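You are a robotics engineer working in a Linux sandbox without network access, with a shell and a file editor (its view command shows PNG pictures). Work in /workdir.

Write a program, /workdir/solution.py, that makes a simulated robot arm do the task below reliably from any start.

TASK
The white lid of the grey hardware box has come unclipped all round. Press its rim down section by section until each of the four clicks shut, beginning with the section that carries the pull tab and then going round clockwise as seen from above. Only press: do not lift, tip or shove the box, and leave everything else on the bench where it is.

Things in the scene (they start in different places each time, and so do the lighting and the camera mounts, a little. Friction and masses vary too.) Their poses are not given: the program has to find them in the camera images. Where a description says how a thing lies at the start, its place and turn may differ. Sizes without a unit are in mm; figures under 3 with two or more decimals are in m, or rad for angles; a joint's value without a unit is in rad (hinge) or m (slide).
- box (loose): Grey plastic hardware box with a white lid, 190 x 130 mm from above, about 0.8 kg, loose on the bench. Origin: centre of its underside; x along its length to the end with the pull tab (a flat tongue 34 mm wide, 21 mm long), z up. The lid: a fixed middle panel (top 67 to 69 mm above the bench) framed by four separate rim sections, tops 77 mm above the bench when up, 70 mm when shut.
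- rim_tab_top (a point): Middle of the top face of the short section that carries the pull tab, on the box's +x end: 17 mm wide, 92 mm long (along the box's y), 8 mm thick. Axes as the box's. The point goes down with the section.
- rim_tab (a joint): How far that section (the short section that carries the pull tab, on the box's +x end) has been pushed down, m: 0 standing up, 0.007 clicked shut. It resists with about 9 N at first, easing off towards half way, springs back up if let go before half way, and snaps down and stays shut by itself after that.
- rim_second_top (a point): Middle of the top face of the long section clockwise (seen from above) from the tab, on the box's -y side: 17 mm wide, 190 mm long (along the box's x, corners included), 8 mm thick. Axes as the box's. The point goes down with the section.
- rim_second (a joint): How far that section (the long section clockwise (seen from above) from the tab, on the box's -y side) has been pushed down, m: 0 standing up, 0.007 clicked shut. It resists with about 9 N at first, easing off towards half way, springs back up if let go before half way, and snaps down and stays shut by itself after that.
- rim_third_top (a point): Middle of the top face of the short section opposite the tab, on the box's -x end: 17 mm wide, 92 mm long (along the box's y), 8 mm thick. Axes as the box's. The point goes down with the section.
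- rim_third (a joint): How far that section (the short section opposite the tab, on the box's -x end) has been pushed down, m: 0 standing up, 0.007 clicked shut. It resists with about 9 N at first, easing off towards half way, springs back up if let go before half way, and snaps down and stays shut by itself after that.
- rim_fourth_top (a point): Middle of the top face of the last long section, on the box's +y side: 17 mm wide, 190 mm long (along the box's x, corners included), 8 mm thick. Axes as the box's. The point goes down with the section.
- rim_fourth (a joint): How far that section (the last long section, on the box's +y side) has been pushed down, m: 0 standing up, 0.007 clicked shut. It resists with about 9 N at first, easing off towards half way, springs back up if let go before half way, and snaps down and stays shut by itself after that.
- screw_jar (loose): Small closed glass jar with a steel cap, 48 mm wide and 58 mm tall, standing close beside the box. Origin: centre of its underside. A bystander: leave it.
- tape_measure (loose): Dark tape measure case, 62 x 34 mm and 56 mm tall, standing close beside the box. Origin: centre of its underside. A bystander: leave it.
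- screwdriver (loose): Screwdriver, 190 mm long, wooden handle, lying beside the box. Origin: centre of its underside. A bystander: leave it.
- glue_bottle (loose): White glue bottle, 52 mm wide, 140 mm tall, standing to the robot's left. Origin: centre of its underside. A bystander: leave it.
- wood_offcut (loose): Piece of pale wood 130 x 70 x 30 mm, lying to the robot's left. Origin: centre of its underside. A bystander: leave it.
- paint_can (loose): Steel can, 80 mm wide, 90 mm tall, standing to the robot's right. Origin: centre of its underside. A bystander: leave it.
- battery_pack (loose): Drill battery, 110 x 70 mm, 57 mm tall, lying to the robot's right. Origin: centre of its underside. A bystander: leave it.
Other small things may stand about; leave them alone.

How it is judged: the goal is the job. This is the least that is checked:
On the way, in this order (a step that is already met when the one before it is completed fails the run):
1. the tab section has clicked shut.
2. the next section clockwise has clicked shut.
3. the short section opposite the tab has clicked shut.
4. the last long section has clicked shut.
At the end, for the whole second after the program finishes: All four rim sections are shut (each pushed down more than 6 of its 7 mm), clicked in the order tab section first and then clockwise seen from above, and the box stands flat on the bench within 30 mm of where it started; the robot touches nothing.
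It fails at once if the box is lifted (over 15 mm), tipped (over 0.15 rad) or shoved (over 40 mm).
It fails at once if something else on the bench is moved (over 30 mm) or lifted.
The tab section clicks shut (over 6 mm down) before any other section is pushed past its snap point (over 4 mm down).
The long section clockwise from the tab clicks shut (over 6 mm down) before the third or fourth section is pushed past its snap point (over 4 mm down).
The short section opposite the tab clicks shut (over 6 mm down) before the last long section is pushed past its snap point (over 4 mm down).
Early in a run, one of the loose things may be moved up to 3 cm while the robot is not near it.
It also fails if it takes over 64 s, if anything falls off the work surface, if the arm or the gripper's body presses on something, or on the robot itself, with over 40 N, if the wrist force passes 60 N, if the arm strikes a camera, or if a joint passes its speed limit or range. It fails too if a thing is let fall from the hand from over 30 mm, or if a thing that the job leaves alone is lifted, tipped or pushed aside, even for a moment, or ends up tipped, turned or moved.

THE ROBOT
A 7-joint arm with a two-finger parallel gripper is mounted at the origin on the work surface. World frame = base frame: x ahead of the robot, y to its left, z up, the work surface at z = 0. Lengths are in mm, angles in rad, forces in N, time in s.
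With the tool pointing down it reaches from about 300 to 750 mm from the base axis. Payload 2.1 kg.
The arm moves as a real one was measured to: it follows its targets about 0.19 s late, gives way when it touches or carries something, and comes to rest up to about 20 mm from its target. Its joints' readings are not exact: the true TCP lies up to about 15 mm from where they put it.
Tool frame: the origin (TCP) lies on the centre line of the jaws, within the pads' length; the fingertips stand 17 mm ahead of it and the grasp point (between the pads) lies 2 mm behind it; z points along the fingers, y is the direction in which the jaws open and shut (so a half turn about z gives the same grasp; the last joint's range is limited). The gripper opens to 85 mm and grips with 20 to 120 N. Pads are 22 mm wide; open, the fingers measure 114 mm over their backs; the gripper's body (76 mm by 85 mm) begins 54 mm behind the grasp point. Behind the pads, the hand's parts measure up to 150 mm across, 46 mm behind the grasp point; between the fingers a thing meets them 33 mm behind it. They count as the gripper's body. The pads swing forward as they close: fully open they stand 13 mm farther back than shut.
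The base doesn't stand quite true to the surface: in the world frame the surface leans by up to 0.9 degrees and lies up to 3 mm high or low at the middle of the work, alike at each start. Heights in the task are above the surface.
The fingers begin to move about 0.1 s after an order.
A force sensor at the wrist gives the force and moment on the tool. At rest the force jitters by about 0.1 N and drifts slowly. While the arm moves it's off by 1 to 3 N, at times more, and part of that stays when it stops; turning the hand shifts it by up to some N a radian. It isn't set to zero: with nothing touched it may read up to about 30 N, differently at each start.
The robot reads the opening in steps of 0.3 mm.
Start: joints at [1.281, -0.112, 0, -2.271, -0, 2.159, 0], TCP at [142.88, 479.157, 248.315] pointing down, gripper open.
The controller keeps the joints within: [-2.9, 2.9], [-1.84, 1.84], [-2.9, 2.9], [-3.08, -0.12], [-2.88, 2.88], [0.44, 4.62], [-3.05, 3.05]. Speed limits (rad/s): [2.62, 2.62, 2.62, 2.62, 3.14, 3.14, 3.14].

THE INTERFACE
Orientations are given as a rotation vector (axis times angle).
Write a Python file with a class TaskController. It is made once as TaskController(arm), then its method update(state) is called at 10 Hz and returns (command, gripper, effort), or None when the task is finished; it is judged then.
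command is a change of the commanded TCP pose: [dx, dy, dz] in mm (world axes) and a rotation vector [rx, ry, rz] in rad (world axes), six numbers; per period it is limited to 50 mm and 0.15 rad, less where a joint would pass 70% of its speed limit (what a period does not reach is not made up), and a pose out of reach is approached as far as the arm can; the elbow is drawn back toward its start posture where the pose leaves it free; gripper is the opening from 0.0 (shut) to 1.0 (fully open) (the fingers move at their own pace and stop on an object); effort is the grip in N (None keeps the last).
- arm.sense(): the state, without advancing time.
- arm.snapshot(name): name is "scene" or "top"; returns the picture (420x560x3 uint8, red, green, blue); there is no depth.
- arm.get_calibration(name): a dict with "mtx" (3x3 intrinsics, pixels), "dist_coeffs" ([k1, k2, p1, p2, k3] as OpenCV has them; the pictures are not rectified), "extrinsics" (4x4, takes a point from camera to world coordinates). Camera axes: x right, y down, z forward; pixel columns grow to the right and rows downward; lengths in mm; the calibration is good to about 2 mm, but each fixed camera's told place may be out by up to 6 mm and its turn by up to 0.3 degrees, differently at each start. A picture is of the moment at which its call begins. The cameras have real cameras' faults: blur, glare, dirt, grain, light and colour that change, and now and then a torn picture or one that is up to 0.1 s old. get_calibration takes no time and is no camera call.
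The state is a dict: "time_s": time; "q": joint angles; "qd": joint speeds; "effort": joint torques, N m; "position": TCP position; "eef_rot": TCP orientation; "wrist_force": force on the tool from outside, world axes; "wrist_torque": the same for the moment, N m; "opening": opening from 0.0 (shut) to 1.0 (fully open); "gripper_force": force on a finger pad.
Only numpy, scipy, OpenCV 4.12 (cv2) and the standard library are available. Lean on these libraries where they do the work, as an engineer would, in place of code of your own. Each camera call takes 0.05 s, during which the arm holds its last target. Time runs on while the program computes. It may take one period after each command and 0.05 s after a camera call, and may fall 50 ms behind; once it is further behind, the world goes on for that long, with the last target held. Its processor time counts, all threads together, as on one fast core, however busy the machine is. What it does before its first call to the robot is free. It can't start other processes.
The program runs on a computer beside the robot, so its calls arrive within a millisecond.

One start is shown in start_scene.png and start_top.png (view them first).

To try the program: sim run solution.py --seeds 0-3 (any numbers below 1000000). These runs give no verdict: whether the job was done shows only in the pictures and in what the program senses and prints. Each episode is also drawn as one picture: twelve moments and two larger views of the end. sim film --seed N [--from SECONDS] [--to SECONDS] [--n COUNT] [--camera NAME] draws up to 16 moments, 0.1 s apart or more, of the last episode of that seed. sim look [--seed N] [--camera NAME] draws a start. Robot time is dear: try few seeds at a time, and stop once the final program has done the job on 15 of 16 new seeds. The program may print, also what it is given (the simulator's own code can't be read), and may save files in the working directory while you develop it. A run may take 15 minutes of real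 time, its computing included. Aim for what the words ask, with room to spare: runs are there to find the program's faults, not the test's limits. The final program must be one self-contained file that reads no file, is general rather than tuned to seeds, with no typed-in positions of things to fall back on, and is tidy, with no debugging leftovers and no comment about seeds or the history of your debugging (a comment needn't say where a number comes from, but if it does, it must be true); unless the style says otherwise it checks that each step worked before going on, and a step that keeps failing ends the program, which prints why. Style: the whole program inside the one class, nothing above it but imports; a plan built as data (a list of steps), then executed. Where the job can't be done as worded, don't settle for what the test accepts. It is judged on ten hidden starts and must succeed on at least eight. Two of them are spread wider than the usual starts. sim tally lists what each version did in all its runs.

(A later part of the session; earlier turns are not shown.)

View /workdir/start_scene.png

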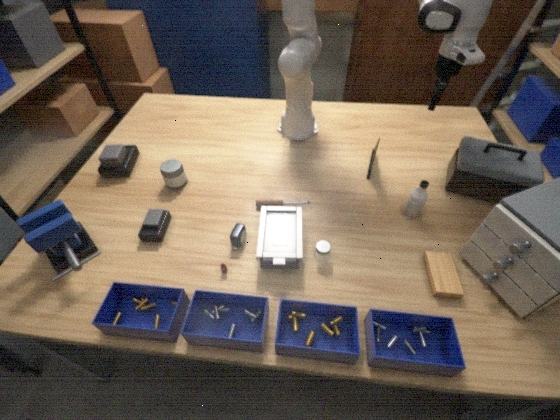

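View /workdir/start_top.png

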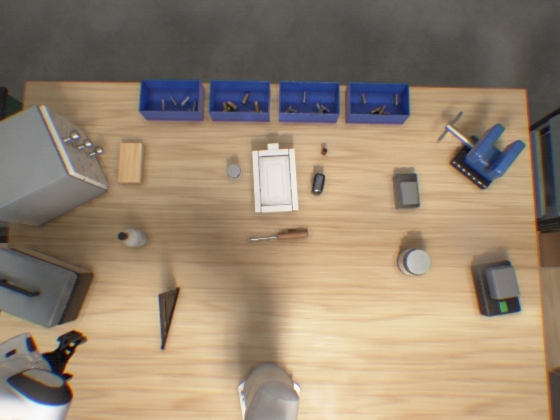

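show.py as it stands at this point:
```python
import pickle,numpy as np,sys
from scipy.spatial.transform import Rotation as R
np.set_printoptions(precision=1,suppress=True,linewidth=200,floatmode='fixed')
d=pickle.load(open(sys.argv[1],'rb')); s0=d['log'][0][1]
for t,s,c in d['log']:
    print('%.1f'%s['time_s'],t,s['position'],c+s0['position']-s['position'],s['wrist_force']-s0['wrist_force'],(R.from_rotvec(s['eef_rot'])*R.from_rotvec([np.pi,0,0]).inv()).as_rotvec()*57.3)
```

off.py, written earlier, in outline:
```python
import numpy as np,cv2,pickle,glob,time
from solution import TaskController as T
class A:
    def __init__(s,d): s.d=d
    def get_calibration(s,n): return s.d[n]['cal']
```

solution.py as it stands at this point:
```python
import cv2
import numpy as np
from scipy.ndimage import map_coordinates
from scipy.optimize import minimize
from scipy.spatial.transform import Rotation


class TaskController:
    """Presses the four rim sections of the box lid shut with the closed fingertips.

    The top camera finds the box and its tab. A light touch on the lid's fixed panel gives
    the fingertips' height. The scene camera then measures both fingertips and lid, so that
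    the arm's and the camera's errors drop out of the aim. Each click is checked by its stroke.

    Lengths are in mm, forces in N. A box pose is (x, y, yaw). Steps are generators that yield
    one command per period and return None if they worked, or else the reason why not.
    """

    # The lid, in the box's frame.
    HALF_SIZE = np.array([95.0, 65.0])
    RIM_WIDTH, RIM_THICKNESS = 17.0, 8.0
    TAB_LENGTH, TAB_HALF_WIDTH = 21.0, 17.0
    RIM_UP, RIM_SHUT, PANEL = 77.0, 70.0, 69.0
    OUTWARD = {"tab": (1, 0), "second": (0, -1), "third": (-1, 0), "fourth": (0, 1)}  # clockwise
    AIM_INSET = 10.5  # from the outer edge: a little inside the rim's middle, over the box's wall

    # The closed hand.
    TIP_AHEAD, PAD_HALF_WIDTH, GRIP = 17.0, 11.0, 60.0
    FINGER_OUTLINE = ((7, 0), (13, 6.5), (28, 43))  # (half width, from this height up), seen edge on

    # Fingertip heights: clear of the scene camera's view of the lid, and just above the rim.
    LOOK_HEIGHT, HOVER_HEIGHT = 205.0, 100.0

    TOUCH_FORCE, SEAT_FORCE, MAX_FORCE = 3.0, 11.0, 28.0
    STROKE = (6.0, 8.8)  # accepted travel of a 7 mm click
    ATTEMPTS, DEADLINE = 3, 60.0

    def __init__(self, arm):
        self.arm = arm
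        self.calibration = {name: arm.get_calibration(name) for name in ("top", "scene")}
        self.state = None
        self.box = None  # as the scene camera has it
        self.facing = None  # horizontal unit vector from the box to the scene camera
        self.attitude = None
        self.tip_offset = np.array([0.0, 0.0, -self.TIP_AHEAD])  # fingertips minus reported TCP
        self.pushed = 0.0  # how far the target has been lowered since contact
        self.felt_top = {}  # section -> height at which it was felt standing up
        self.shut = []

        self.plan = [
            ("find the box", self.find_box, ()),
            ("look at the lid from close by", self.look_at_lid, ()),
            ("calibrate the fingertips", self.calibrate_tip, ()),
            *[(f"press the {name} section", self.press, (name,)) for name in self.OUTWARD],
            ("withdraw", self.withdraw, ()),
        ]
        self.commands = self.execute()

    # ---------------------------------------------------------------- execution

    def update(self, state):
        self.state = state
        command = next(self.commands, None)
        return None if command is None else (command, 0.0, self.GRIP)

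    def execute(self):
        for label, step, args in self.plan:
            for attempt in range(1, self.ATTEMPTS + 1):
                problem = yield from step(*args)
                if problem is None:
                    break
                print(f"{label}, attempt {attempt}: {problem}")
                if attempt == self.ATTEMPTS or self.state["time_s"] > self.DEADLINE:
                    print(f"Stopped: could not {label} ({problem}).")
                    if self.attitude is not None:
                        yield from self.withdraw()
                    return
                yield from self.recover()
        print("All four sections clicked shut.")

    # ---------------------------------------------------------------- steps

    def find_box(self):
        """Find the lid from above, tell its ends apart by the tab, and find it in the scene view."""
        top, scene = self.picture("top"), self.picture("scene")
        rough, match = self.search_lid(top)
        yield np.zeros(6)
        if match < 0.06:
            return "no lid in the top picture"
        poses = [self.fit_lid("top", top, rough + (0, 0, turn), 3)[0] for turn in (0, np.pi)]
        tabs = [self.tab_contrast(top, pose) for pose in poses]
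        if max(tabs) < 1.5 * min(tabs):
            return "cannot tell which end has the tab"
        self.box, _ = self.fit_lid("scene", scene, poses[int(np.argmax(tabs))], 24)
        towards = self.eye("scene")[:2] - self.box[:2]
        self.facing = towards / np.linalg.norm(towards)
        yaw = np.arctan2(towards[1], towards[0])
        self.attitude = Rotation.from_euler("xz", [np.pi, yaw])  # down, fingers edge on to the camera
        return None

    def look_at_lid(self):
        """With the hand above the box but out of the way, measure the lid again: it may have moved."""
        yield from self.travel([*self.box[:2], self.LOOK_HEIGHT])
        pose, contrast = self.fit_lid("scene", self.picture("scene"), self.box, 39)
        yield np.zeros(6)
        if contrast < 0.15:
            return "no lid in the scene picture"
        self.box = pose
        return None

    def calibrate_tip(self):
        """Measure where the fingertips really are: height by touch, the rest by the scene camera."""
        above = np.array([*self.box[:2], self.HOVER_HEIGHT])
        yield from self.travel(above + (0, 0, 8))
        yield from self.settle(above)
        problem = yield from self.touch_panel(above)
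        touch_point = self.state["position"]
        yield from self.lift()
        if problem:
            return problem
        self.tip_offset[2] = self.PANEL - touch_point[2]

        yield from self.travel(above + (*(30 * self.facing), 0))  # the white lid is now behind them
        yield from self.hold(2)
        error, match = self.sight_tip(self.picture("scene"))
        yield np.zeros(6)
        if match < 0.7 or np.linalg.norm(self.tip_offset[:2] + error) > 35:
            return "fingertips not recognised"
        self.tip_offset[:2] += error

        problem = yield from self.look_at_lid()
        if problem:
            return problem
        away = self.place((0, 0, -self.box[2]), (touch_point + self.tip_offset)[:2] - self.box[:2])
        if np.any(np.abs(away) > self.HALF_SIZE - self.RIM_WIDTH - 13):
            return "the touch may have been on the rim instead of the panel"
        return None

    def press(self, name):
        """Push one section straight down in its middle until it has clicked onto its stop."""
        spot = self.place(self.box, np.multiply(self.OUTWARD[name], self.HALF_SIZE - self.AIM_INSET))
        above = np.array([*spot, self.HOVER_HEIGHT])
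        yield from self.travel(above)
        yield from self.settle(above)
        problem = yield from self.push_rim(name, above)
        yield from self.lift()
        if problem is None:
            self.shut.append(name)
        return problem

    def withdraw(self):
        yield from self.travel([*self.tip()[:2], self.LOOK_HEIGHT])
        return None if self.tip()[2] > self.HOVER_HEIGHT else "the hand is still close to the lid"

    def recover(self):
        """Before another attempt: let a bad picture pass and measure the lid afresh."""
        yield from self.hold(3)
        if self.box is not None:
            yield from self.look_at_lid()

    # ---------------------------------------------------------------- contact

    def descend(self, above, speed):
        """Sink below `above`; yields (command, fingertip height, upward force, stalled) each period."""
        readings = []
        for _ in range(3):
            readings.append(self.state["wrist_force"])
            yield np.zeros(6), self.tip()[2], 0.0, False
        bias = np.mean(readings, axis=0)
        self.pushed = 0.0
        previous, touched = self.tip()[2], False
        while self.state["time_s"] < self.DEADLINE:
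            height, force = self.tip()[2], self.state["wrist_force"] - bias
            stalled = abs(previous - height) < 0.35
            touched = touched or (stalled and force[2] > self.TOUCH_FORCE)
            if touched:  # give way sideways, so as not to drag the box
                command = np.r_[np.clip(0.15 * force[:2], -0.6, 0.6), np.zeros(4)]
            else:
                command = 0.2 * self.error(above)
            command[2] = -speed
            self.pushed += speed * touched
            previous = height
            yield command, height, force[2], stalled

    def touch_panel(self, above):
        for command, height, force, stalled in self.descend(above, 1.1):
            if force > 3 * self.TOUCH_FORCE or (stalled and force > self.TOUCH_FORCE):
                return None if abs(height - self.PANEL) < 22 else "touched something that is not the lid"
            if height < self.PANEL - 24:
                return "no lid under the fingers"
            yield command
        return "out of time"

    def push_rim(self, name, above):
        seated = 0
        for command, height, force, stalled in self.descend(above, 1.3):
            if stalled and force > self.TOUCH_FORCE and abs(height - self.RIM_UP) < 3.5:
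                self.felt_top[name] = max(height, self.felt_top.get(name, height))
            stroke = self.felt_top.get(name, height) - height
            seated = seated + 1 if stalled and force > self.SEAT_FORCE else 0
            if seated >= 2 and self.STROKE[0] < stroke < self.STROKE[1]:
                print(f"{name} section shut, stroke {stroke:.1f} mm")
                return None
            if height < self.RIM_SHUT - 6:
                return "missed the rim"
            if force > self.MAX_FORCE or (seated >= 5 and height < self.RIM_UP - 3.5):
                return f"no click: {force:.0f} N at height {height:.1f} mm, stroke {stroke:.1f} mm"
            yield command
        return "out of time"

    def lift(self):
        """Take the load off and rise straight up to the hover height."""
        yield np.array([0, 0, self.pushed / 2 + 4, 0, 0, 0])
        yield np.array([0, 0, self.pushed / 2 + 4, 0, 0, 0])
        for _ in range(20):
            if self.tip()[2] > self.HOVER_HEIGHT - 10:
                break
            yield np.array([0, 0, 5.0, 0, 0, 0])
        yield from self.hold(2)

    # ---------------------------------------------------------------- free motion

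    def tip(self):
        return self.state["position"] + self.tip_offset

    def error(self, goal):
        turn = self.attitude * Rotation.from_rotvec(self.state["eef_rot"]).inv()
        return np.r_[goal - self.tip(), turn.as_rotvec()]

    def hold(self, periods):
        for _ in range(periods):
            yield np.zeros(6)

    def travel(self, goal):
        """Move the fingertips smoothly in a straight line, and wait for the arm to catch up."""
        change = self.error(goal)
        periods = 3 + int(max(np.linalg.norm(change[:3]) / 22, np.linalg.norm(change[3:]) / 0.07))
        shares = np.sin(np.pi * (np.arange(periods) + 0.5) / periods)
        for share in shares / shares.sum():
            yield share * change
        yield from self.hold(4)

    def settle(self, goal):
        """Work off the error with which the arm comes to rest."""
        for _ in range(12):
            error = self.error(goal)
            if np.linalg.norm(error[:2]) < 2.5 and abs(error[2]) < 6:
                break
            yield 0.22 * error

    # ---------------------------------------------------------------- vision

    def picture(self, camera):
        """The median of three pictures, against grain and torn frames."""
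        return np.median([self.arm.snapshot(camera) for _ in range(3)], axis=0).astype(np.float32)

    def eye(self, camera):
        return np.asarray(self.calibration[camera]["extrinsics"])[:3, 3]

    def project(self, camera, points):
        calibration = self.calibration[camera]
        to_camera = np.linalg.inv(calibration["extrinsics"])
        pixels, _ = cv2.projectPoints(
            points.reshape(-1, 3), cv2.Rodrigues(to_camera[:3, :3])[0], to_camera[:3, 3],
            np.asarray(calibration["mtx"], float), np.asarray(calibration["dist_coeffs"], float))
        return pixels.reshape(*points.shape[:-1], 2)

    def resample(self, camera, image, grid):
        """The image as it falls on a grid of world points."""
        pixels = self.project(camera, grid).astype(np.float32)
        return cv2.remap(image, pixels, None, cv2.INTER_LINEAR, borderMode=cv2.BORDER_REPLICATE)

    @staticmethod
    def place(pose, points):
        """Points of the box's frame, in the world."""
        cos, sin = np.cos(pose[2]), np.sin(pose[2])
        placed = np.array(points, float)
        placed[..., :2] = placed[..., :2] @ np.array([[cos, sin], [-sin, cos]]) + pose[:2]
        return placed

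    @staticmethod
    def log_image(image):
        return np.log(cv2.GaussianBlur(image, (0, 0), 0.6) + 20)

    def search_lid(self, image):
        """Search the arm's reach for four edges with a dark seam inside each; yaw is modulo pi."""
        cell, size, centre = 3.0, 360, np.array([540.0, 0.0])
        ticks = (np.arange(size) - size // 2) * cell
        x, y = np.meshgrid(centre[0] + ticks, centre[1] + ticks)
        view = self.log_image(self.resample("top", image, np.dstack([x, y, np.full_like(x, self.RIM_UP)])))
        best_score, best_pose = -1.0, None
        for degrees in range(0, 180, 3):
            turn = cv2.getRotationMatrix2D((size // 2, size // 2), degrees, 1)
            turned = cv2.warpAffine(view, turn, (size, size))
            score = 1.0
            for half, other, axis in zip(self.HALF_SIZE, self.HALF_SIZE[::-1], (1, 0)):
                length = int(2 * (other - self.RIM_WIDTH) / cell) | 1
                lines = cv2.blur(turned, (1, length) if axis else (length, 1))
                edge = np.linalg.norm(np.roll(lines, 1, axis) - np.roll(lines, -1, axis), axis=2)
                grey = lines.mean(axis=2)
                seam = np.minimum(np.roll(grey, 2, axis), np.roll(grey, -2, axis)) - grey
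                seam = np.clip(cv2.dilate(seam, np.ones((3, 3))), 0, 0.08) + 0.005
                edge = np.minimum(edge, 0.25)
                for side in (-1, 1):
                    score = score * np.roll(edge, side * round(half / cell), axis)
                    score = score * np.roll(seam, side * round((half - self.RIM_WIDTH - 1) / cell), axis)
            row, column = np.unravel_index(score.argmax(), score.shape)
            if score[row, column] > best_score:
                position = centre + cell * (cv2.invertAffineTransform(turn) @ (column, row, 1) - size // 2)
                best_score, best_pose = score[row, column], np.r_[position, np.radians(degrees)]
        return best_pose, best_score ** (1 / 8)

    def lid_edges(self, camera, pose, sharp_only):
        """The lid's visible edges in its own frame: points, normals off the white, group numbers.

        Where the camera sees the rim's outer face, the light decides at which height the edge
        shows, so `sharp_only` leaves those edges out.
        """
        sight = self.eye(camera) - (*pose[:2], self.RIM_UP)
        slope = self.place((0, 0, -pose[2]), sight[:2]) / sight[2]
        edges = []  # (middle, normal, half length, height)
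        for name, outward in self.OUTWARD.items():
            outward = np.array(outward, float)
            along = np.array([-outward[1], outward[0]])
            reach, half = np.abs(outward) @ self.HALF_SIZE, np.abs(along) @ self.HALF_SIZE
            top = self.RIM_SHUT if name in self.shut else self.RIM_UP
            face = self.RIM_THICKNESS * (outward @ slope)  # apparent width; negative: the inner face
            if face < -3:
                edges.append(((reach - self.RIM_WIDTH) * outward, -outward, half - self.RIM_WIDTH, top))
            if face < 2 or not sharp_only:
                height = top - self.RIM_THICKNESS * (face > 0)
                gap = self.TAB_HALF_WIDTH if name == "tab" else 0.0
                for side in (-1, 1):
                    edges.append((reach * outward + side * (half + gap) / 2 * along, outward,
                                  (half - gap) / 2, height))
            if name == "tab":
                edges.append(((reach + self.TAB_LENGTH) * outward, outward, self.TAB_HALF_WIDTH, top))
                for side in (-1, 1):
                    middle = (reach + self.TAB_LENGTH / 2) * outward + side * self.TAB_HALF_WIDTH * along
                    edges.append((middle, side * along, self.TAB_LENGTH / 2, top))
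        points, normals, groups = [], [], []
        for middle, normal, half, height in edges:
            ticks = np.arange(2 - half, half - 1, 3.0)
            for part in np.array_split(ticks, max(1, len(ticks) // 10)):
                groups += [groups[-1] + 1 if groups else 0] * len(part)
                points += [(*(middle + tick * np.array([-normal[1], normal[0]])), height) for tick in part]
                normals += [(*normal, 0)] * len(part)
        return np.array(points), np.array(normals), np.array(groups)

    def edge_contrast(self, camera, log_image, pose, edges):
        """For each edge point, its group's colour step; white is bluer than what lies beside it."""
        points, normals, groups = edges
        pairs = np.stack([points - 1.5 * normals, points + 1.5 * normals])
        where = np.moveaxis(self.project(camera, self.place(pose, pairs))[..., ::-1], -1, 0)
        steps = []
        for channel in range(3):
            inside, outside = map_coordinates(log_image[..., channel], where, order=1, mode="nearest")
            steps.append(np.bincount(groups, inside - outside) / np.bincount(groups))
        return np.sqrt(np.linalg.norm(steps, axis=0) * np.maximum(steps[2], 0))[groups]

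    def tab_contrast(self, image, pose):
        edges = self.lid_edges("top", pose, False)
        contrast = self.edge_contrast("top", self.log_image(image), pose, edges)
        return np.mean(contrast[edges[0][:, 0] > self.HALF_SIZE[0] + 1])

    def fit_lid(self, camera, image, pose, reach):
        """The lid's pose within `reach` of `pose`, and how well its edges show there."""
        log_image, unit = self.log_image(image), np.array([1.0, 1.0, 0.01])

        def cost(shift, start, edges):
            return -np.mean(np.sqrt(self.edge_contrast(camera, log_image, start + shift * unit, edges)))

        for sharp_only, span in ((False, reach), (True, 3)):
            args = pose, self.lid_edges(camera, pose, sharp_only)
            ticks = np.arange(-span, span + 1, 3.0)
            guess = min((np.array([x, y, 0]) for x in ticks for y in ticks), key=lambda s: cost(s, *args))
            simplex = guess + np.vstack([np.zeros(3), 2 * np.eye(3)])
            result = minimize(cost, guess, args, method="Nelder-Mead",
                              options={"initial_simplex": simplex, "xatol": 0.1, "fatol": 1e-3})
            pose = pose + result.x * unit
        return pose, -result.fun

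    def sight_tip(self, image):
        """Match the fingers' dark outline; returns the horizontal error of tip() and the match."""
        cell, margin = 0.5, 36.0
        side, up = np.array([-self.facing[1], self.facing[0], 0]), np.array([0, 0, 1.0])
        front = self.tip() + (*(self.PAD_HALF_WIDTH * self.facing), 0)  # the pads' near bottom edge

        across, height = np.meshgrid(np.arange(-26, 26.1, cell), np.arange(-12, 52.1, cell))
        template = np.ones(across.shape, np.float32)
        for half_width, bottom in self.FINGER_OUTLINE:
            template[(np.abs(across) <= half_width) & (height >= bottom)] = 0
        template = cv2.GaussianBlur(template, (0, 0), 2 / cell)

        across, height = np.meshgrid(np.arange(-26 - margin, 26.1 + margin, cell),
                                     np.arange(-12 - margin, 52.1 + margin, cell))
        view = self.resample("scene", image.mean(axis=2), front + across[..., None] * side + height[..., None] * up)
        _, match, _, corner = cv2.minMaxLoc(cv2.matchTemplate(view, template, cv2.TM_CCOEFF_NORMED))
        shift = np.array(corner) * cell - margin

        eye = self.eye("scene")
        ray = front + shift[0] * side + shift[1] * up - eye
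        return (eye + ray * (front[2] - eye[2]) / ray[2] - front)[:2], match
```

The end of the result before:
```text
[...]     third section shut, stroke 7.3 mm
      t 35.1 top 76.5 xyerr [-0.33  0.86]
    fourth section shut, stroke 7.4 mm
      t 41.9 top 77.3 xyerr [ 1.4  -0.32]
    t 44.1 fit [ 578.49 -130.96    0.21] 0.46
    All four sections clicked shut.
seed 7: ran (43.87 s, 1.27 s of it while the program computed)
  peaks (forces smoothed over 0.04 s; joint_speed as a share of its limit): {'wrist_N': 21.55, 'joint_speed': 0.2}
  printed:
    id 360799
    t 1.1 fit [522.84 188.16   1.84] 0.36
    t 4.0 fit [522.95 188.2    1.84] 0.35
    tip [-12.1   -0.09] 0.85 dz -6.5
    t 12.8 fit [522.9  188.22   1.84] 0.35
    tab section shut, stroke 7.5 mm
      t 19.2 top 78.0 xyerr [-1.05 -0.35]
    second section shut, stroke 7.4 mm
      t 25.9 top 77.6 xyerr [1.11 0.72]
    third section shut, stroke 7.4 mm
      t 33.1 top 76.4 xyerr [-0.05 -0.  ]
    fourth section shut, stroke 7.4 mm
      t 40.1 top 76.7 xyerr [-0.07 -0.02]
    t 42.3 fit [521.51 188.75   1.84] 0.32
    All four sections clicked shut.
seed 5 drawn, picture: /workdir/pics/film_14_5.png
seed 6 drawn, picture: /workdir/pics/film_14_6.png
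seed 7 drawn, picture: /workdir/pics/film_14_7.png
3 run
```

```bash
cd /workdir; python3 show.py e/373998.pk | awk '($1>6.0 && $1<10.5) || ($1>34.6 && $1<40.2)'; cat > seat.py <<'E'
import pickle,numpy as np,cv2,sys
from solution import TaskController as T
rows=[]
for i in sys.argv[1:]:
    d=pickle.load(open(f'e/{i}.pk','rb')); v=T.__new__(T); v.calibration=d['cal']
    box=d['pics'][-1][2]; ax=np.arange(-136,136,.9); X,Y=np.meshgrid(box[0]+ax,box[1]+ax,indexing='ij'); row=[]
    tp=[p for p in d['pics'] if p[0]=='tip'][-1]
    for im,p in [tp[1:]]+d['seat'][:4]+[(d['pics'][-1][1],None)]:
        w=v.resample('scene',im,np.dstack([X,Y,0*X+(70 if p is None else p[2])]))
        if p is not None: cv2.circle(w,tuple(np.round((p[1::-1]-box[1::-1]+136)/.9).astype(int)),2,(255,0,0),-1)
        row.append(w)
    rows.append(np.hstack(row))
cv2.imwrite('z.png',np.vstack(rows)[...,::-1])
E
python3 seat.py 373998 401178 360799
```

View /workdir/z.png

View /workdir/pics/film_14_5.png

```text
6.1  [464.4 161.0 120.4] [-0.3  0.5 -3.4] [ 1.3 -0.5 -0.2] [  0.0   0.0 -10.5]
6.2  [463.5 160.6 119.2] [ 0.7  0.8 -2.2] [ 1.0 -1.0  0.0] [  0.0   0.0 -10.3]
6.3  [462.6 160.3 118.2] [ 1.5  1.1 -1.2] [ 0.9 -0.6 -0.5] [  0.1   0.0 -10.3]
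6.4  [462.1 160.3 117.5] [ 2.0  1.2 -0.6] [ 1.1 -0.5  0.0] [  0.1   0.0 -10.2]
6.5  [461.9 160.3 117.3] [ 2.2  1.1 -1.5] [ 1.3 -0.5 -0.0] [  0.1   0.0 -10.2]
6.6  [461.9 160.4 117.3] [ 2.2  0.9 -2.5] [ 1.2 -0.2  0.2] [  0.1   0.0 -10.2]
6.7  [461.9 160.4 117.2] [ 2.2  0.8 -3.6] [ 1.4 -0.4  0.2] [  0.1   0.0 -10.2]
6.8  [461.8 160.4 116.9] [ 2.4  0.8 -4.4] [ 1.3 -0.7 -0.2] [  0.2   0.0 -10.2]
6.9  [461.5 160.3 116.4] [ 2.8  0.8 -5.0] [ 1.2 -0.4 -0.0] [  0.2  -0.0 -10.2]
7.0  [461.2 160.2 115.7] [ 3.2  0.9 -5.4] [ 1.3 -0.2 -0.2] [  0.2  -0.0 -10.2]
7.1  [461.0 160.2 114.8] [ 3.6  0.9 -5.5] [ 0.9 -0.7  0.1] [  0.2  -0.0 -10.2]
7.2  [461.0 160.2 113.7] [ 3.8  0.9 -5.6] [ 1.1 -0.5  0.3] [  0.2  -0.0 -10.2]
7.3  [461.0 160.2 112.6] [ 3.9  0.9 -5.5] [ 1.2 -0.8  0.0] [  0.2   0.0 -10.2]
7.4  [461.1 160.2 111.4] [ 4.0  0.8 -5.4] [ 1.5 -1.1 -0.4] [  0.2   0.0 -10.2]
7.5  [461.1 160.2 110.2] [ 4.1  0.8 -5.3] [ 1.7 -0.3 -0.0] [  0.2   0.0 -10.2]
7.6  [461.2 160.2 109.1] [ 4.2  0.8 -5.3] [ 1.3 -0.8 -0.0] [  0.2   0.0 -10.2]
7.7  [461.3 160.2 108.0] [ 4.3  0.7 -5.3] [ 0.9 -0.7 -0.1] [  0.2   0.1 -10.2]
7.8  [461.3 160.3 106.8] [ 4.3  0.7 -5.3] [ 1.0 -0.6  0.5] [  0.2   0.1 -10.2]
7.9  [461.4 160.3 105.7] [ 4.4  0.6 -5.3] [ 1.2 -0.6 -0.0] [  0.2   0.1 -10.2]
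8.0  [461.5 160.3 104.6] [ 4.3  0.5 -5.3] [ 1.4 -0.5 -0.1] [  0.2   0.1 -10.2]
8.1  [461.6 160.3 103.5] [ 4.3  0.4 -5.3] [ 1.6 -0.6  0.3] [  0.2   0.1 -10.2]
8.2  [461.7 160.3 102.4] [ 4.3  0.4 -5.3] [ 1.3 -0.6  0.1] [  0.2   0.1 -10.2]
8.3  [461.8 160.4 101.3] [ 4.2  0.3 -5.3] [ 1.4 -0.4 -0.0] [  0.2   0.1 -10.2]
8.4  [461.8 160.4 100.3] [ 4.2  0.2 -5.3] [ 1.5 -0.7 -0.2] [  0.2   0.1 -10.2]
8.5  [461.9 160.4  99.2] [ 4.1  0.1 -5.3] [ 1.5 -0.4 -0.2] [  0.2   0.1 -10.2]
8.6  [462.0 160.4  98.1] [ 4.0  0.0 -5.3] [ 1.3 -0.0  0.2] [  0.2   0.1 -10.2]
8.7  [462.0 160.5  97.0] [ 4.0 -0.1 -5.3] [ 1.6 -0.9 -0.2] [  0.1   0.1 -10.2]
8.8  [462.1 160.5  95.9] [ 3.9 -0.2 -5.3] [ 1.4 -0.7  0.3] [  0.1   0.1 -10.2]
8.9  [462.2 160.5  94.8] [ 3.7 -0.3 -5.3] [ 1.3 -0.7  0.4] [  0.1   0.1 -10.2]
9.0  [462.2 160.5  93.7] [ 3.6 -0.4 -5.4] [ 1.0 -0.9  0.3] [  0.1   0.1 -10.2]
9.1  [462.3 160.5  92.6] [ 3.5 -0.5 -5.4] [ 1.0 -0.4  0.3] [  0.1   0.1 -10.2]
9.2  [462.4 160.6  91.9] [ 3.3 -0.6 -5.7] [-0.8 -1.6  4.2] [  0.2   0.1 -10.2]
9.3  [462.4 160.6  91.9] [ 3.3 -0.6 -1.1] [-0.8 -1.3  5.4] [  0.2   0.1 -10.2]
9.4  [462.3 160.6  91.9] [ 3.4 -0.6  3.4] [-0.8 -1.5  5.4] [  0.2   0.1 -10.2]
9.5  [462.4 160.6  91.9] [ 3.3 -0.6  8.4] [-0.6 -1.3  4.6] [  0.2   0.1 -10.2]
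9.6  [462.4 160.6  92.0] [ 3.3 -0.6 13.3] [-0.1 -1.3  2.0] [  0.2   0.1 -10.3]
9.7  [462.6 160.7  92.3] [ 3.2 -0.7 17.9] [ 1.4 -0.6  0.1] [  0.2   0.0 -10.3]
9.8  [463.3 161.2  94.2] [ 2.4 -1.2 21.1] [ 1.6 -1.0 -0.3] [  0.3  -0.2 -10.2]
9.9  [464.8 161.9  97.8] [ 0.9 -1.9 22.4] [ 0.8 -0.0  0.3] [  0.5  -0.5 -10.2]
10.0  [465.4 162.3 102.4] [ 0.3 -2.3 22.9] [ 1.3 -0.7 -0.1] [  0.7  -0.7 -10.2]
10.1  [465.4 162.5 107.6] [ 0.3 -2.5 17.7] [ 1.1 -0.3  0.4] [  0.7  -0.8 -10.2]
10.2  [465.3 162.6 112.9] [ 0.4 -2.6 12.4] [ 1.4 -0.4  0.1] [  0.8  -0.8 -10.2]
10.3  [465.3 162.7 117.3] [ 4.2 -3.9  8.8] [ 0.7 -0.8 -0.2] [  0.9  -0.9 -10.2]
10.4  [465.3 162.7 119.5] [13.5 -6.7  8.6] [ 1.1 -0.6  0.4] [  0.9  -0.9 -10.2]
34.7  [522.7 141.0 123.6] [-6.5 -0.0  5.8] [ 0.9 -0.5  0.2] [ -1.0  -0.2 -10.8]
34.8  [521.7 141.2 123.4] [-5.5 -0.2  6.0] [ 1.4 -0.6  0.1] [ -1.0  -0.1 -10.5]
34.9  [521.0 141.3 123.3] [-4.8 -0.4  6.1] [ 1.2 -0.5  0.4] [ -1.0  -0.0 -10.3]
35.0  [520.7 141.3 123.3] [-4.5 -0.2  4.8] [ 1.2 -0.6  0.2] [ -1.0  -0.0 -10.3]
35.1  [520.6 141.3 123.4] [-4.4 -0.1  3.4] [ 1.2 -0.5 -0.0] [ -0.9  -0.0 -10.2]
35.2  [520.4 141.3 123.2] [-4.0  0.0  2.3] [ 1.3 -0.5 -0.2] [ -0.9   0.0 -10.2]
35.3  [519.7 141.2 122.7] [-3.2  0.2  1.4] [ 1.4 -0.8 -0.1] [ -0.7   0.2 -10.2]
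35.4  [518.9 141.1 122.1] [-2.0  0.5  0.8] [ 0.9 -0.2  0.5] [ -0.6   0.3 -10.3]
35.5  [518.2 140.9 121.5] [-0.7  0.9  0.1] [ 1.7 -0.7  0.3] [ -0.5   0.4 -10.3]
35.6  [517.4 140.7 120.9] [ 0.7  1.3 -0.6] [ 0.8 -0.8  0.3] [ -0.4   0.6 -10.3]
35.7  [516.9 140.6 120.4] [ 2.0  1.6 -1.4] [ 1.1 -0.7 -0.1] [ -0.3   0.6 -10.3]
35.8  [516.9 140.7 120.0] [ 2.8  1.7 -2.3] [ 1.0 -0.6  0.1] [ -0.2   0.6 -10.3]
35.9  [517.0 140.9 119.6] [ 3.5  1.8 -3.2] [ 0.9 -0.5 -0.0] [ -0.1   0.5 -10.3]
36.0  [517.2 141.0 119.1] [ 4.0  1.8 -4.0] [ 1.2 -0.8  0.0] [ -0.1   0.3 -10.3]
36.1  [517.3 141.1 118.7] [ 4.6  1.9 -4.9] [ 1.4 -0.1 -0.3] [ -0.0   0.2 -10.3]
36.2  [517.6 141.2 118.0] [ 4.9  1.9 -5.5] [ 1.2 -0.4  0.3] [  0.0   0.1 -10.3]
36.3  [518.0 141.4 117.0] [ 5.1  1.8 -5.8] [ 1.3 -0.5  0.3] [  0.1   0.0 -10.3]
36.4  [518.3 141.4 115.7] [ 5.3  1.8 -5.8] [ 1.2 -1.1  0.2] [  0.1  -0.0 -10.3]
36.5  [518.5 141.5 114.1] [ 5.5  1.9 -5.5] [ 1.6 -0.5 -0.1] [  0.1  -0.0 -10.3]
36.6  [518.7 141.5 112.6] [ 5.8  1.9 -5.3] [ 1.1 -0.9  0.2] [  0.1  -0.0 -10.3]
36.7  [518.8 141.5 111.2] [ 6.1  2.0 -5.2] [ 1.0 -0.9 -0.0] [  0.1  -0.0 -10.3]
36.8  [518.9 141.5 109.8] [ 6.4  2.0 -5.1] [ 1.0 -0.9  0.0] [  0.1  -0.0 -10.3]
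36.9  [519.0 141.6 108.5] [ 6.7  2.1 -5.1] [ 0.7 -0.7 -0.1] [  0.1  -0.0 -10.3]
37.0  [519.1 141.6 107.1] [ 6.9  2.1 -5.0] [ 1.2 -0.4  0.0] [  0.1  -0.0 -10.3]
37.1  [519.1 141.6 105.8] [ 7.2  2.1 -5.0] [ 1.2 -0.5  0.0] [  0.1   0.0 -10.3]
37.2  [519.2 141.7 104.5] [ 7.4  2.1 -5.0] [ 1.0 -0.8 -0.1] [  0.1   0.0 -10.3]
37.3  [519.3 141.7 103.2] [ 7.6  2.1 -5.0] [ 0.9 -0.9  0.6] [  0.1   0.0 -10.3]
37.4  [519.4 141.7 101.8] [ 7.8  2.1 -4.9] [ 1.3 -0.8  0.2] [  0.1   0.0 -10.3]
37.5  [519.5 141.7 100.5] [ 8.0  2.1 -4.9] [ 1.3 -0.9 -0.1] [  0.1   0.0 -10.3]
37.6  [519.6 141.8 100.1] [ 8.1  2.1 -5.8] [ 0.7 -1.2  2.8] [  0.1  -0.0 -10.3]
37.7  [519.6 141.8 100.0] [ 7.9  2.0 -7.0] [ 0.1 -1.1  3.7] [  0.1  -0.0 -10.3]
37.8  [519.6 141.8 100.0] [ 7.7  1.9 -8.3] [-0.2 -1.2  3.6] [  0.1  -0.0 -10.3]
37.9  [519.7 141.8 100.0] [ 7.5  1.8 -9.6] [-0.1 -1.2  4.0] [  0.1  -0.0 -10.3]
38.0  [519.7 141.8 100.0] [  7.2   1.7 -10.9] [-0.0 -1.0  5.4] [  0.1  -0.0 -10.3]
38.1  [519.9 141.8  99.9] [  6.9   1.6 -12.2] [-0.3 -1.0  4.9] [  0.2  -0.0 -10.3]
38.2  [520.0 141.8  99.9] [  6.3   1.5 -13.4] [-1.7 -1.4  7.2] [  0.2  -0.1 -10.3]
38.3  [520.0 141.8  99.8] [  5.8   1.3 -14.6] [-2.0 -1.7  8.4] [  0.2  -0.1 -10.3]
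38.4  [520.0 141.8  99.8] [  5.3   1.1 -15.9] [-2.0 -1.5  8.4] [  0.2  -0.1 -10.3]
38.5  [520.0 141.8  99.8] [  4.8   1.0 -17.2] [-2.2 -1.6  9.0] [  0.2  -0.1 -10.3]
38.6  [520.0 141.8  99.7] [  4.3   0.8 -18.4] [-2.6 -1.7  9.6] [  0.2  -0.1 -10.3]
38.7  [520.1 141.9  98.0] [  3.8   0.6 -18.0] [-0.8 -1.3  6.6] [  0.2  -0.1 -10.3]
38.8  [520.3 141.9  92.5] [ 3.7  0.6 -0.7] [-5.1 -2.1 28.6] [  0.2  -0.1 -10.3]
38.9  [521.6 141.6  92.7] [ 2.4  0.9 10.8] [-3.1 -1.6 10.6] [  0.3  -0.4 -10.4]
39.0  [521.7 141.6  93.0] [ 2.3  0.8 15.6] [-1.9 -1.6  3.9] [  0.3  -0.4 -10.4]
39.1  [522.0 141.8  93.5] [ 2.0  0.7 20.1] [ 1.1 -1.1  0.3] [  0.3  -0.4 -10.4]
39.2  [522.9 142.3  95.9] [ 1.0  0.2 22.7] [ 1.0 -0.5  0.2] [  0.4  -0.7 -10.4]
39.3  [523.7 142.7 100.0] [ 0.2 -0.2 23.6] [ 0.9 -0.1  0.0] [  0.5  -0.8 -10.3]
39.4  [524.2 142.9 105.3] [-0.2 -0.5 23.3] [ 1.0 -1.5  0.8] [  0.6  -0.9 -10.3]
39.5  [524.3 143.1 110.9] [-0.4 -0.6 22.7] [ 1.6 -0.4  0.2] [  0.6  -0.9 -10.3]
39.6  [524.4 143.2 116.4] [-0.4 -0.7 17.2] [ 1.1 -0.0  0.0] [  0.6  -1.0 -10.3]
39.7  [524.3 143.2 121.6] [-0.4 -0.8 12.0] [ 0.8 -0.4  0.7] [  0.7  -1.0 -10.3]
39.8  [524.3 143.3 125.6] [-0.4 -0.8  7.9] [ 1.1 -0.8  0.1] [  0.7  -1.0 -10.3]
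39.9  [524.3 143.2 127.5] [-0.3 -0.8  6.1] [ 1.2 -0.9  0.6] [  0.7  -1.0 -10.3]
40.0  [524.1 143.2 127.7] [-0.2 -0.8  5.9] [ 0.9 -0.7 -0.2] [  0.7  -1.0 -10.3]
40.1  [524.1 143.2 127.6] [-2.1  0.0  9.8] [ 1.1 -0.7  0.0] [  0.7  -1.0 -10.3]
```

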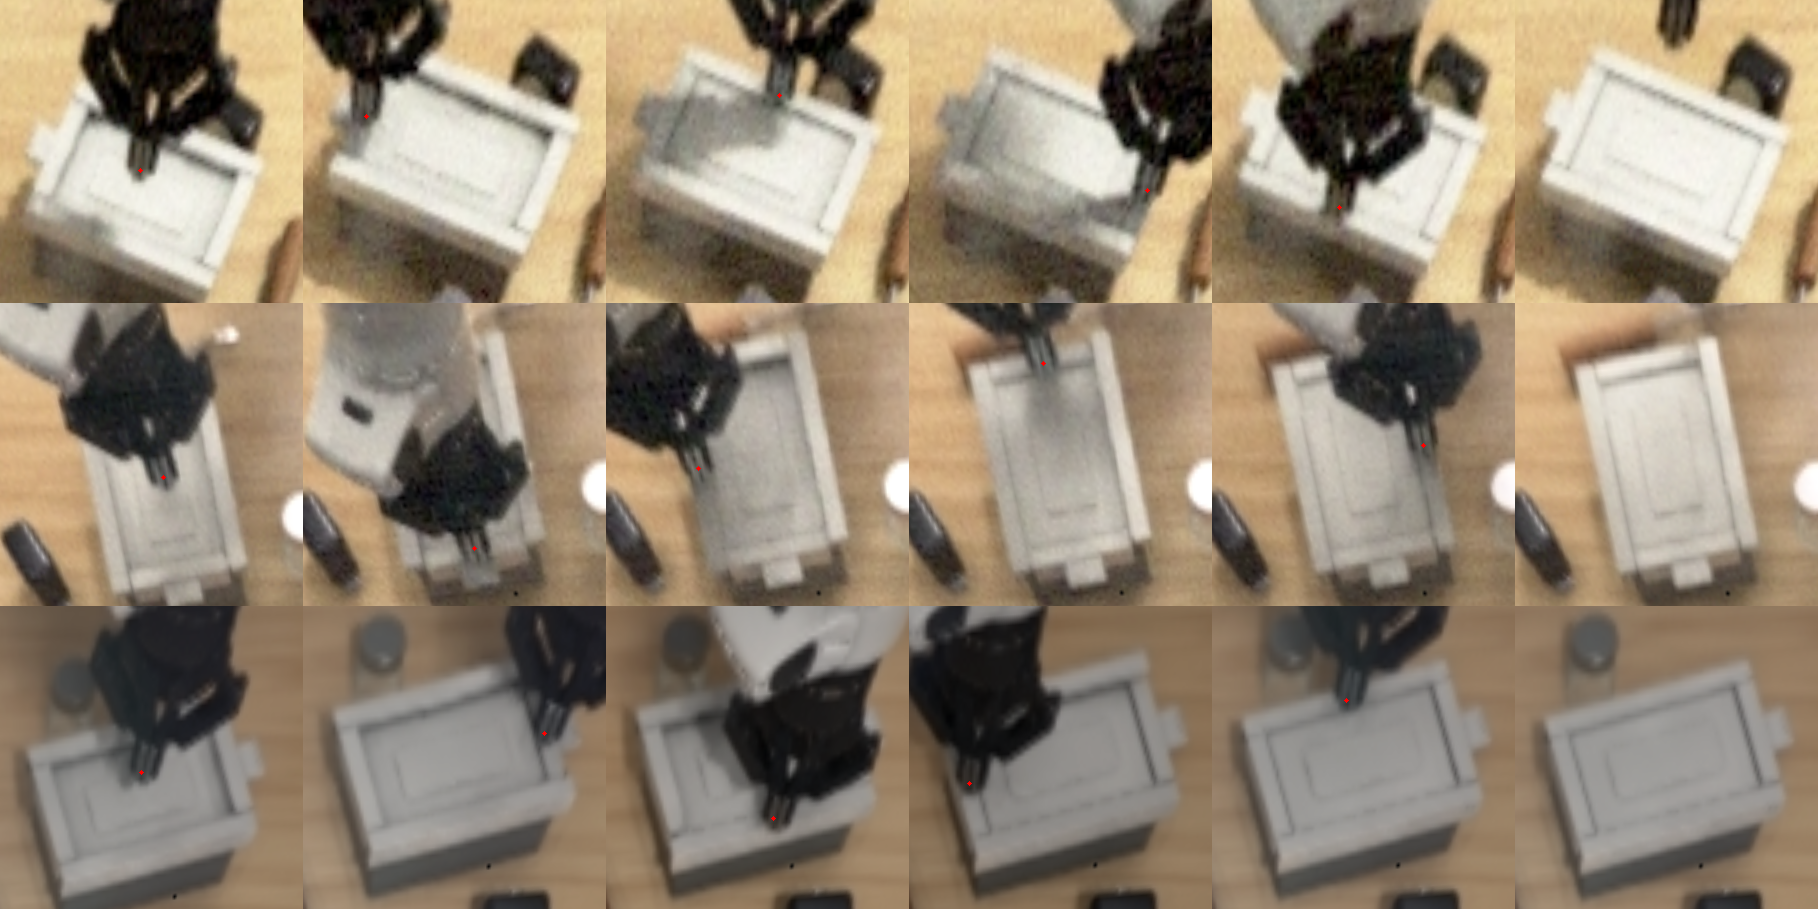

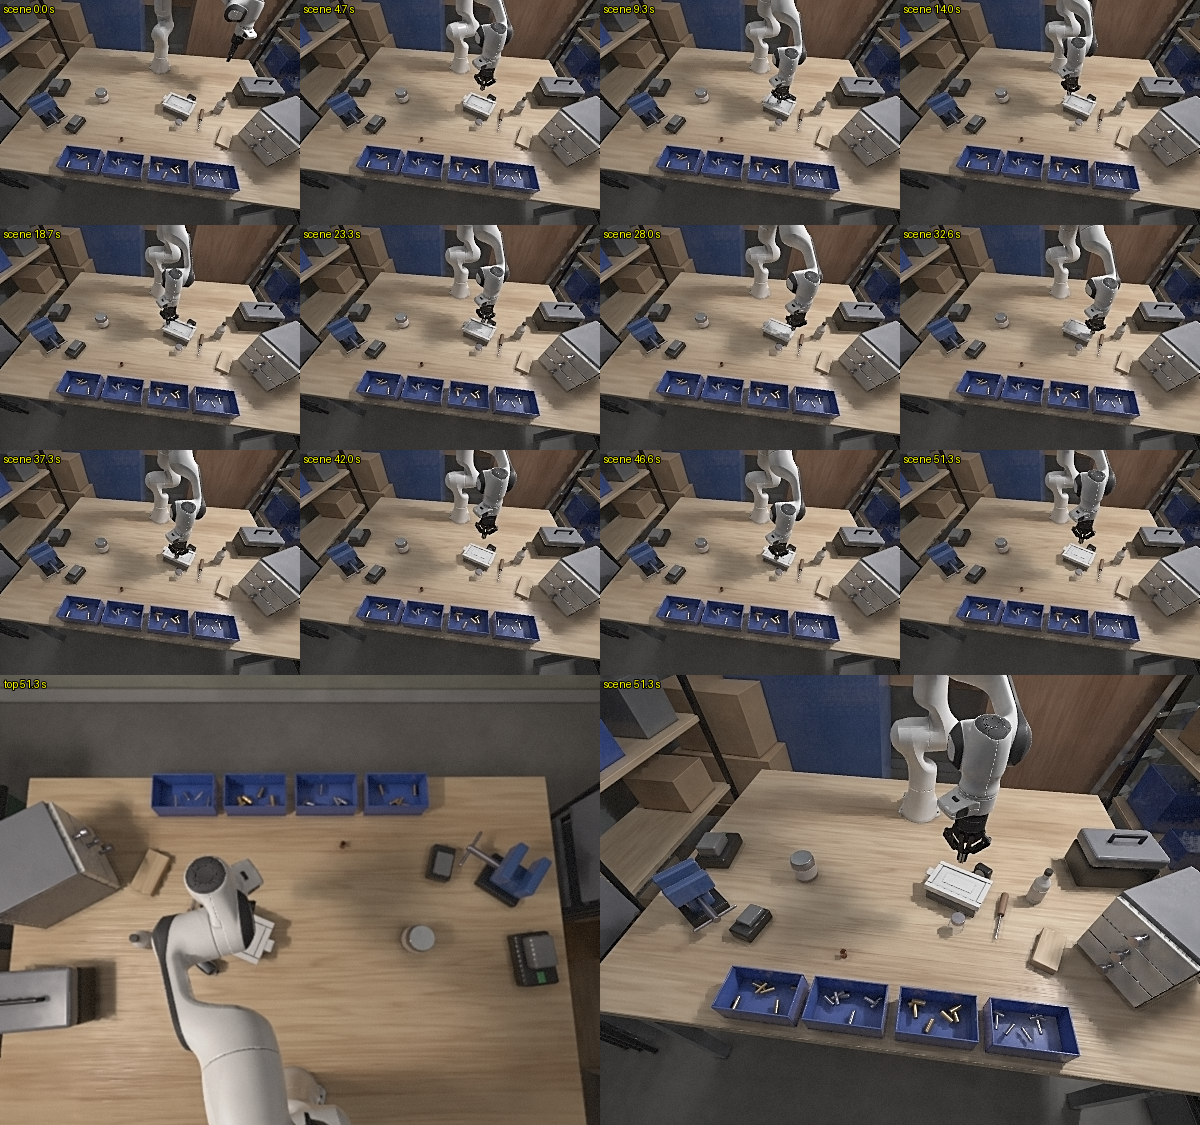

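```bash
cd /workdir; python3 - <<'E'
s=open('solution.py').read()
s=s.replace("""            if force > self.MAX_FORCE or (seated >= 5 and height < self.RIM_UP - 3.5):
""","""            # Only force at a standstill counts: the click itself gives a short spike.
            if (stalled and force > self.MAX_FORCE) or (seated >= 5 and height < self.RIM_UP - 3.5):
""").replace("205.0, 100.0","225.0, 100.0").replace("3.0, 11.0, 28.0","3.0, 11.0, 25.0")
open('solution.py','w').write(s)
E
mkdir -p L; for s in $(seq 100 147); do p=$(sim look --seed $s --camera top | awk '{print $2}'); mv $p L/$s.png; done
cat > st.py <<'E'
from off import *
d=pickle.load(open('d/g381479.pk','rb')); v=T(A(d)); o=[]
for f in sorted(glob.glob('L/*.png')):
    im=cv2.imread(f)[...,::-1].astype(np.float32)
    p,s=v.search_lid(im); c=[v.fit_lid('top',im,p+[0,0,a],3)[0] for a in(0,np.pi)]
    ts=[v.tab_contrast(im,x) for x in c]; pt=c[int(np.argmax(ts))]
    print(f,'%.3f'%s,np.array(ts),pt); o.append(cv2.resize(overlay(v,'top',im,pt),(220,220),interpolation=cv2.INTER_AREA))
cv2.imwrite('z.png',np.vstack([np.hstack(o[k:k+8]) for k in range(0,48,8)])[...,::-1])
def tri(a,b):
    P=[d[n]['cal']['mtx']@np.linalg.inv(d[n]['cal']['extrinsics'])[:3] for n in('top','scene')]
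    X=cv2.triangulatePoints(*P,np.array(a,float),np.array(b,float)); return (X[:3]/X[3]).ravel()
a=cv2.resize(np.hstack([d['top']['im'][0][260:380,120:220],d['scene']['im'][0][100:220,330:430]]),None,fx=5,fy=5,interpolation=cv2.INTER_CUBIC); cv2.imwrite('y.png',a[...,::-1])
E
python3 st.py
```

View /workdir/z.png

View /workdir/y.png

```text
L/100.png 0.134 [0.02 0.17] [615.66 -62.32   3.67]
L/101.png 0.143 [0.28 0.  ] [648.38  49.96   0.48]
L/102.png 0.115 [0.3  0.04] [511.24 108.79   1.82]
L/103.png 0.137 [0.12 0.  ] [550.05  38.07   0.29]
L/104.png 0.141 [0.23 0.  ] [613.31 151.48   0.27]
L/105.png 0.111 [0.04 0.32] [542.57 144.8    3.48]
L/106.png 0.103 [0.18 0.02] [ 568.58 -174.16    2.04]
L/107.png 0.112 [0.01 0.13] [ 546.66 -120.95    3.85]
L/108.png 0.146 [0.38 0.01] [591.1   25.09   2.73]
L/109.png 0.134 [0.26 0.  ] [548.09 223.89   1.17]
L/110.png 0.140 [0.37 0.01] [579.37  68.66   2.64]
L/111.png 0.108 [0.15 0.  ] [ 553.11 -136.2     3.03]
L/112.png 0.132 [0.04 0.31] [529.97  96.02   3.11]
L/113.png 0.106 [0.19 0.02] [ 575.05 -187.14    1.83]
L/114.png 0.136 [0.   0.18] [ 626.7  -147.27    6.23]
L/115.png 0.143 [0.19 0.  ] [531.05 -73.73   1.43]
L/116.png 0.053 [0. 0.] [ 908.95 -110.39    1.61]
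L/117.png 0.127 [0.01 0.15] [ 531.66 -110.18    5.54]
L/118.png 0.095 [0.05 0.15] [492.13 197.91   3.84]
L/119.png 0.143 [0.   0.22] [573.17 -55.91   5.6 ]
L/120.png 0.094 [0.29 0.  ] [ 597.17 -160.09    0.07]
L/121.png 0.126 [0.09 0.36] [490.86 -12.53   3.87]
L/122.png 0.114 [0.1  0.01] [536.95   9.06   0.06]
L/123.png 0.089 [0. 0.] [889.61 317.01   1.57]
L/124.png 0.129 [0.02 0.17] [656.74  82.16   4.86]
L/125.png 0.136 [0.11 0.  ] [535.17 -14.61   0.74]
L/126.png 0.084 [0.   0.05] [887.06 302.57   4.71]
L/127.png 0.136 [0.16 0.04] [520.58 -96.7    1.8 ]
L/128.png 0.137 [0.26 0.01] [541.84  73.6    0.41]
L/129.png 0.142 [0.28 0.01] [ 535.41 -135.22    0.26]
L/130.png 0.076 [0.01 0.05] [866.6  303.01   4.7 ]
L/131.png 0.110 [0.01 0.17] [613.65  10.01   3.94]
L/132.png 0.137 [0.15 0.  ] [499.24  65.84   0.29]
L/133.png 0.102 [0.08 0.01] [510.75 -42.69   1.4 ]
L/134.png 0.146 [0.   0.24] [545.42  17.59   4.56]
L/135.png 0.118 [0.   0.23] [578.93  13.97   5.92]
L/136.png 0.138 [0.   0.34] [ 476.5  -218.6     5.29]
L/137.png 0.111 [0.06 0.01] [539.99 -96.34   1.28]
L/138.png 0.113 [0.01 0.36] [564.89 -67.17   3.24]
L/139.png 0.094 [0.   0.15] [494.21 -37.6    4.68]
L/140.png 0.140 [0.12 0.01] [494.97 132.39   1.42]
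L/141.png 0.131 [0.03 0.38] [502.1  125.57   4.66]
L/142.png 0.146 [0.   0.21] [ 520.16 -110.01    3.56]
L/143.png 0.145 [0.01 0.15] [484.44   4.76   5.45]
L/144.png 0.131 [0.   0.16] [ 618.99 -127.3     3.76]
L/145.png 0.146 [0.01 0.28] [546.84 -75.13   5.65]
L/146.png 0.143 [0.   0.28] [ 492.3  -112.96    4.41]
L/147.png 0.117 [0.24 0.01] [469.15 153.77   2.39]
```

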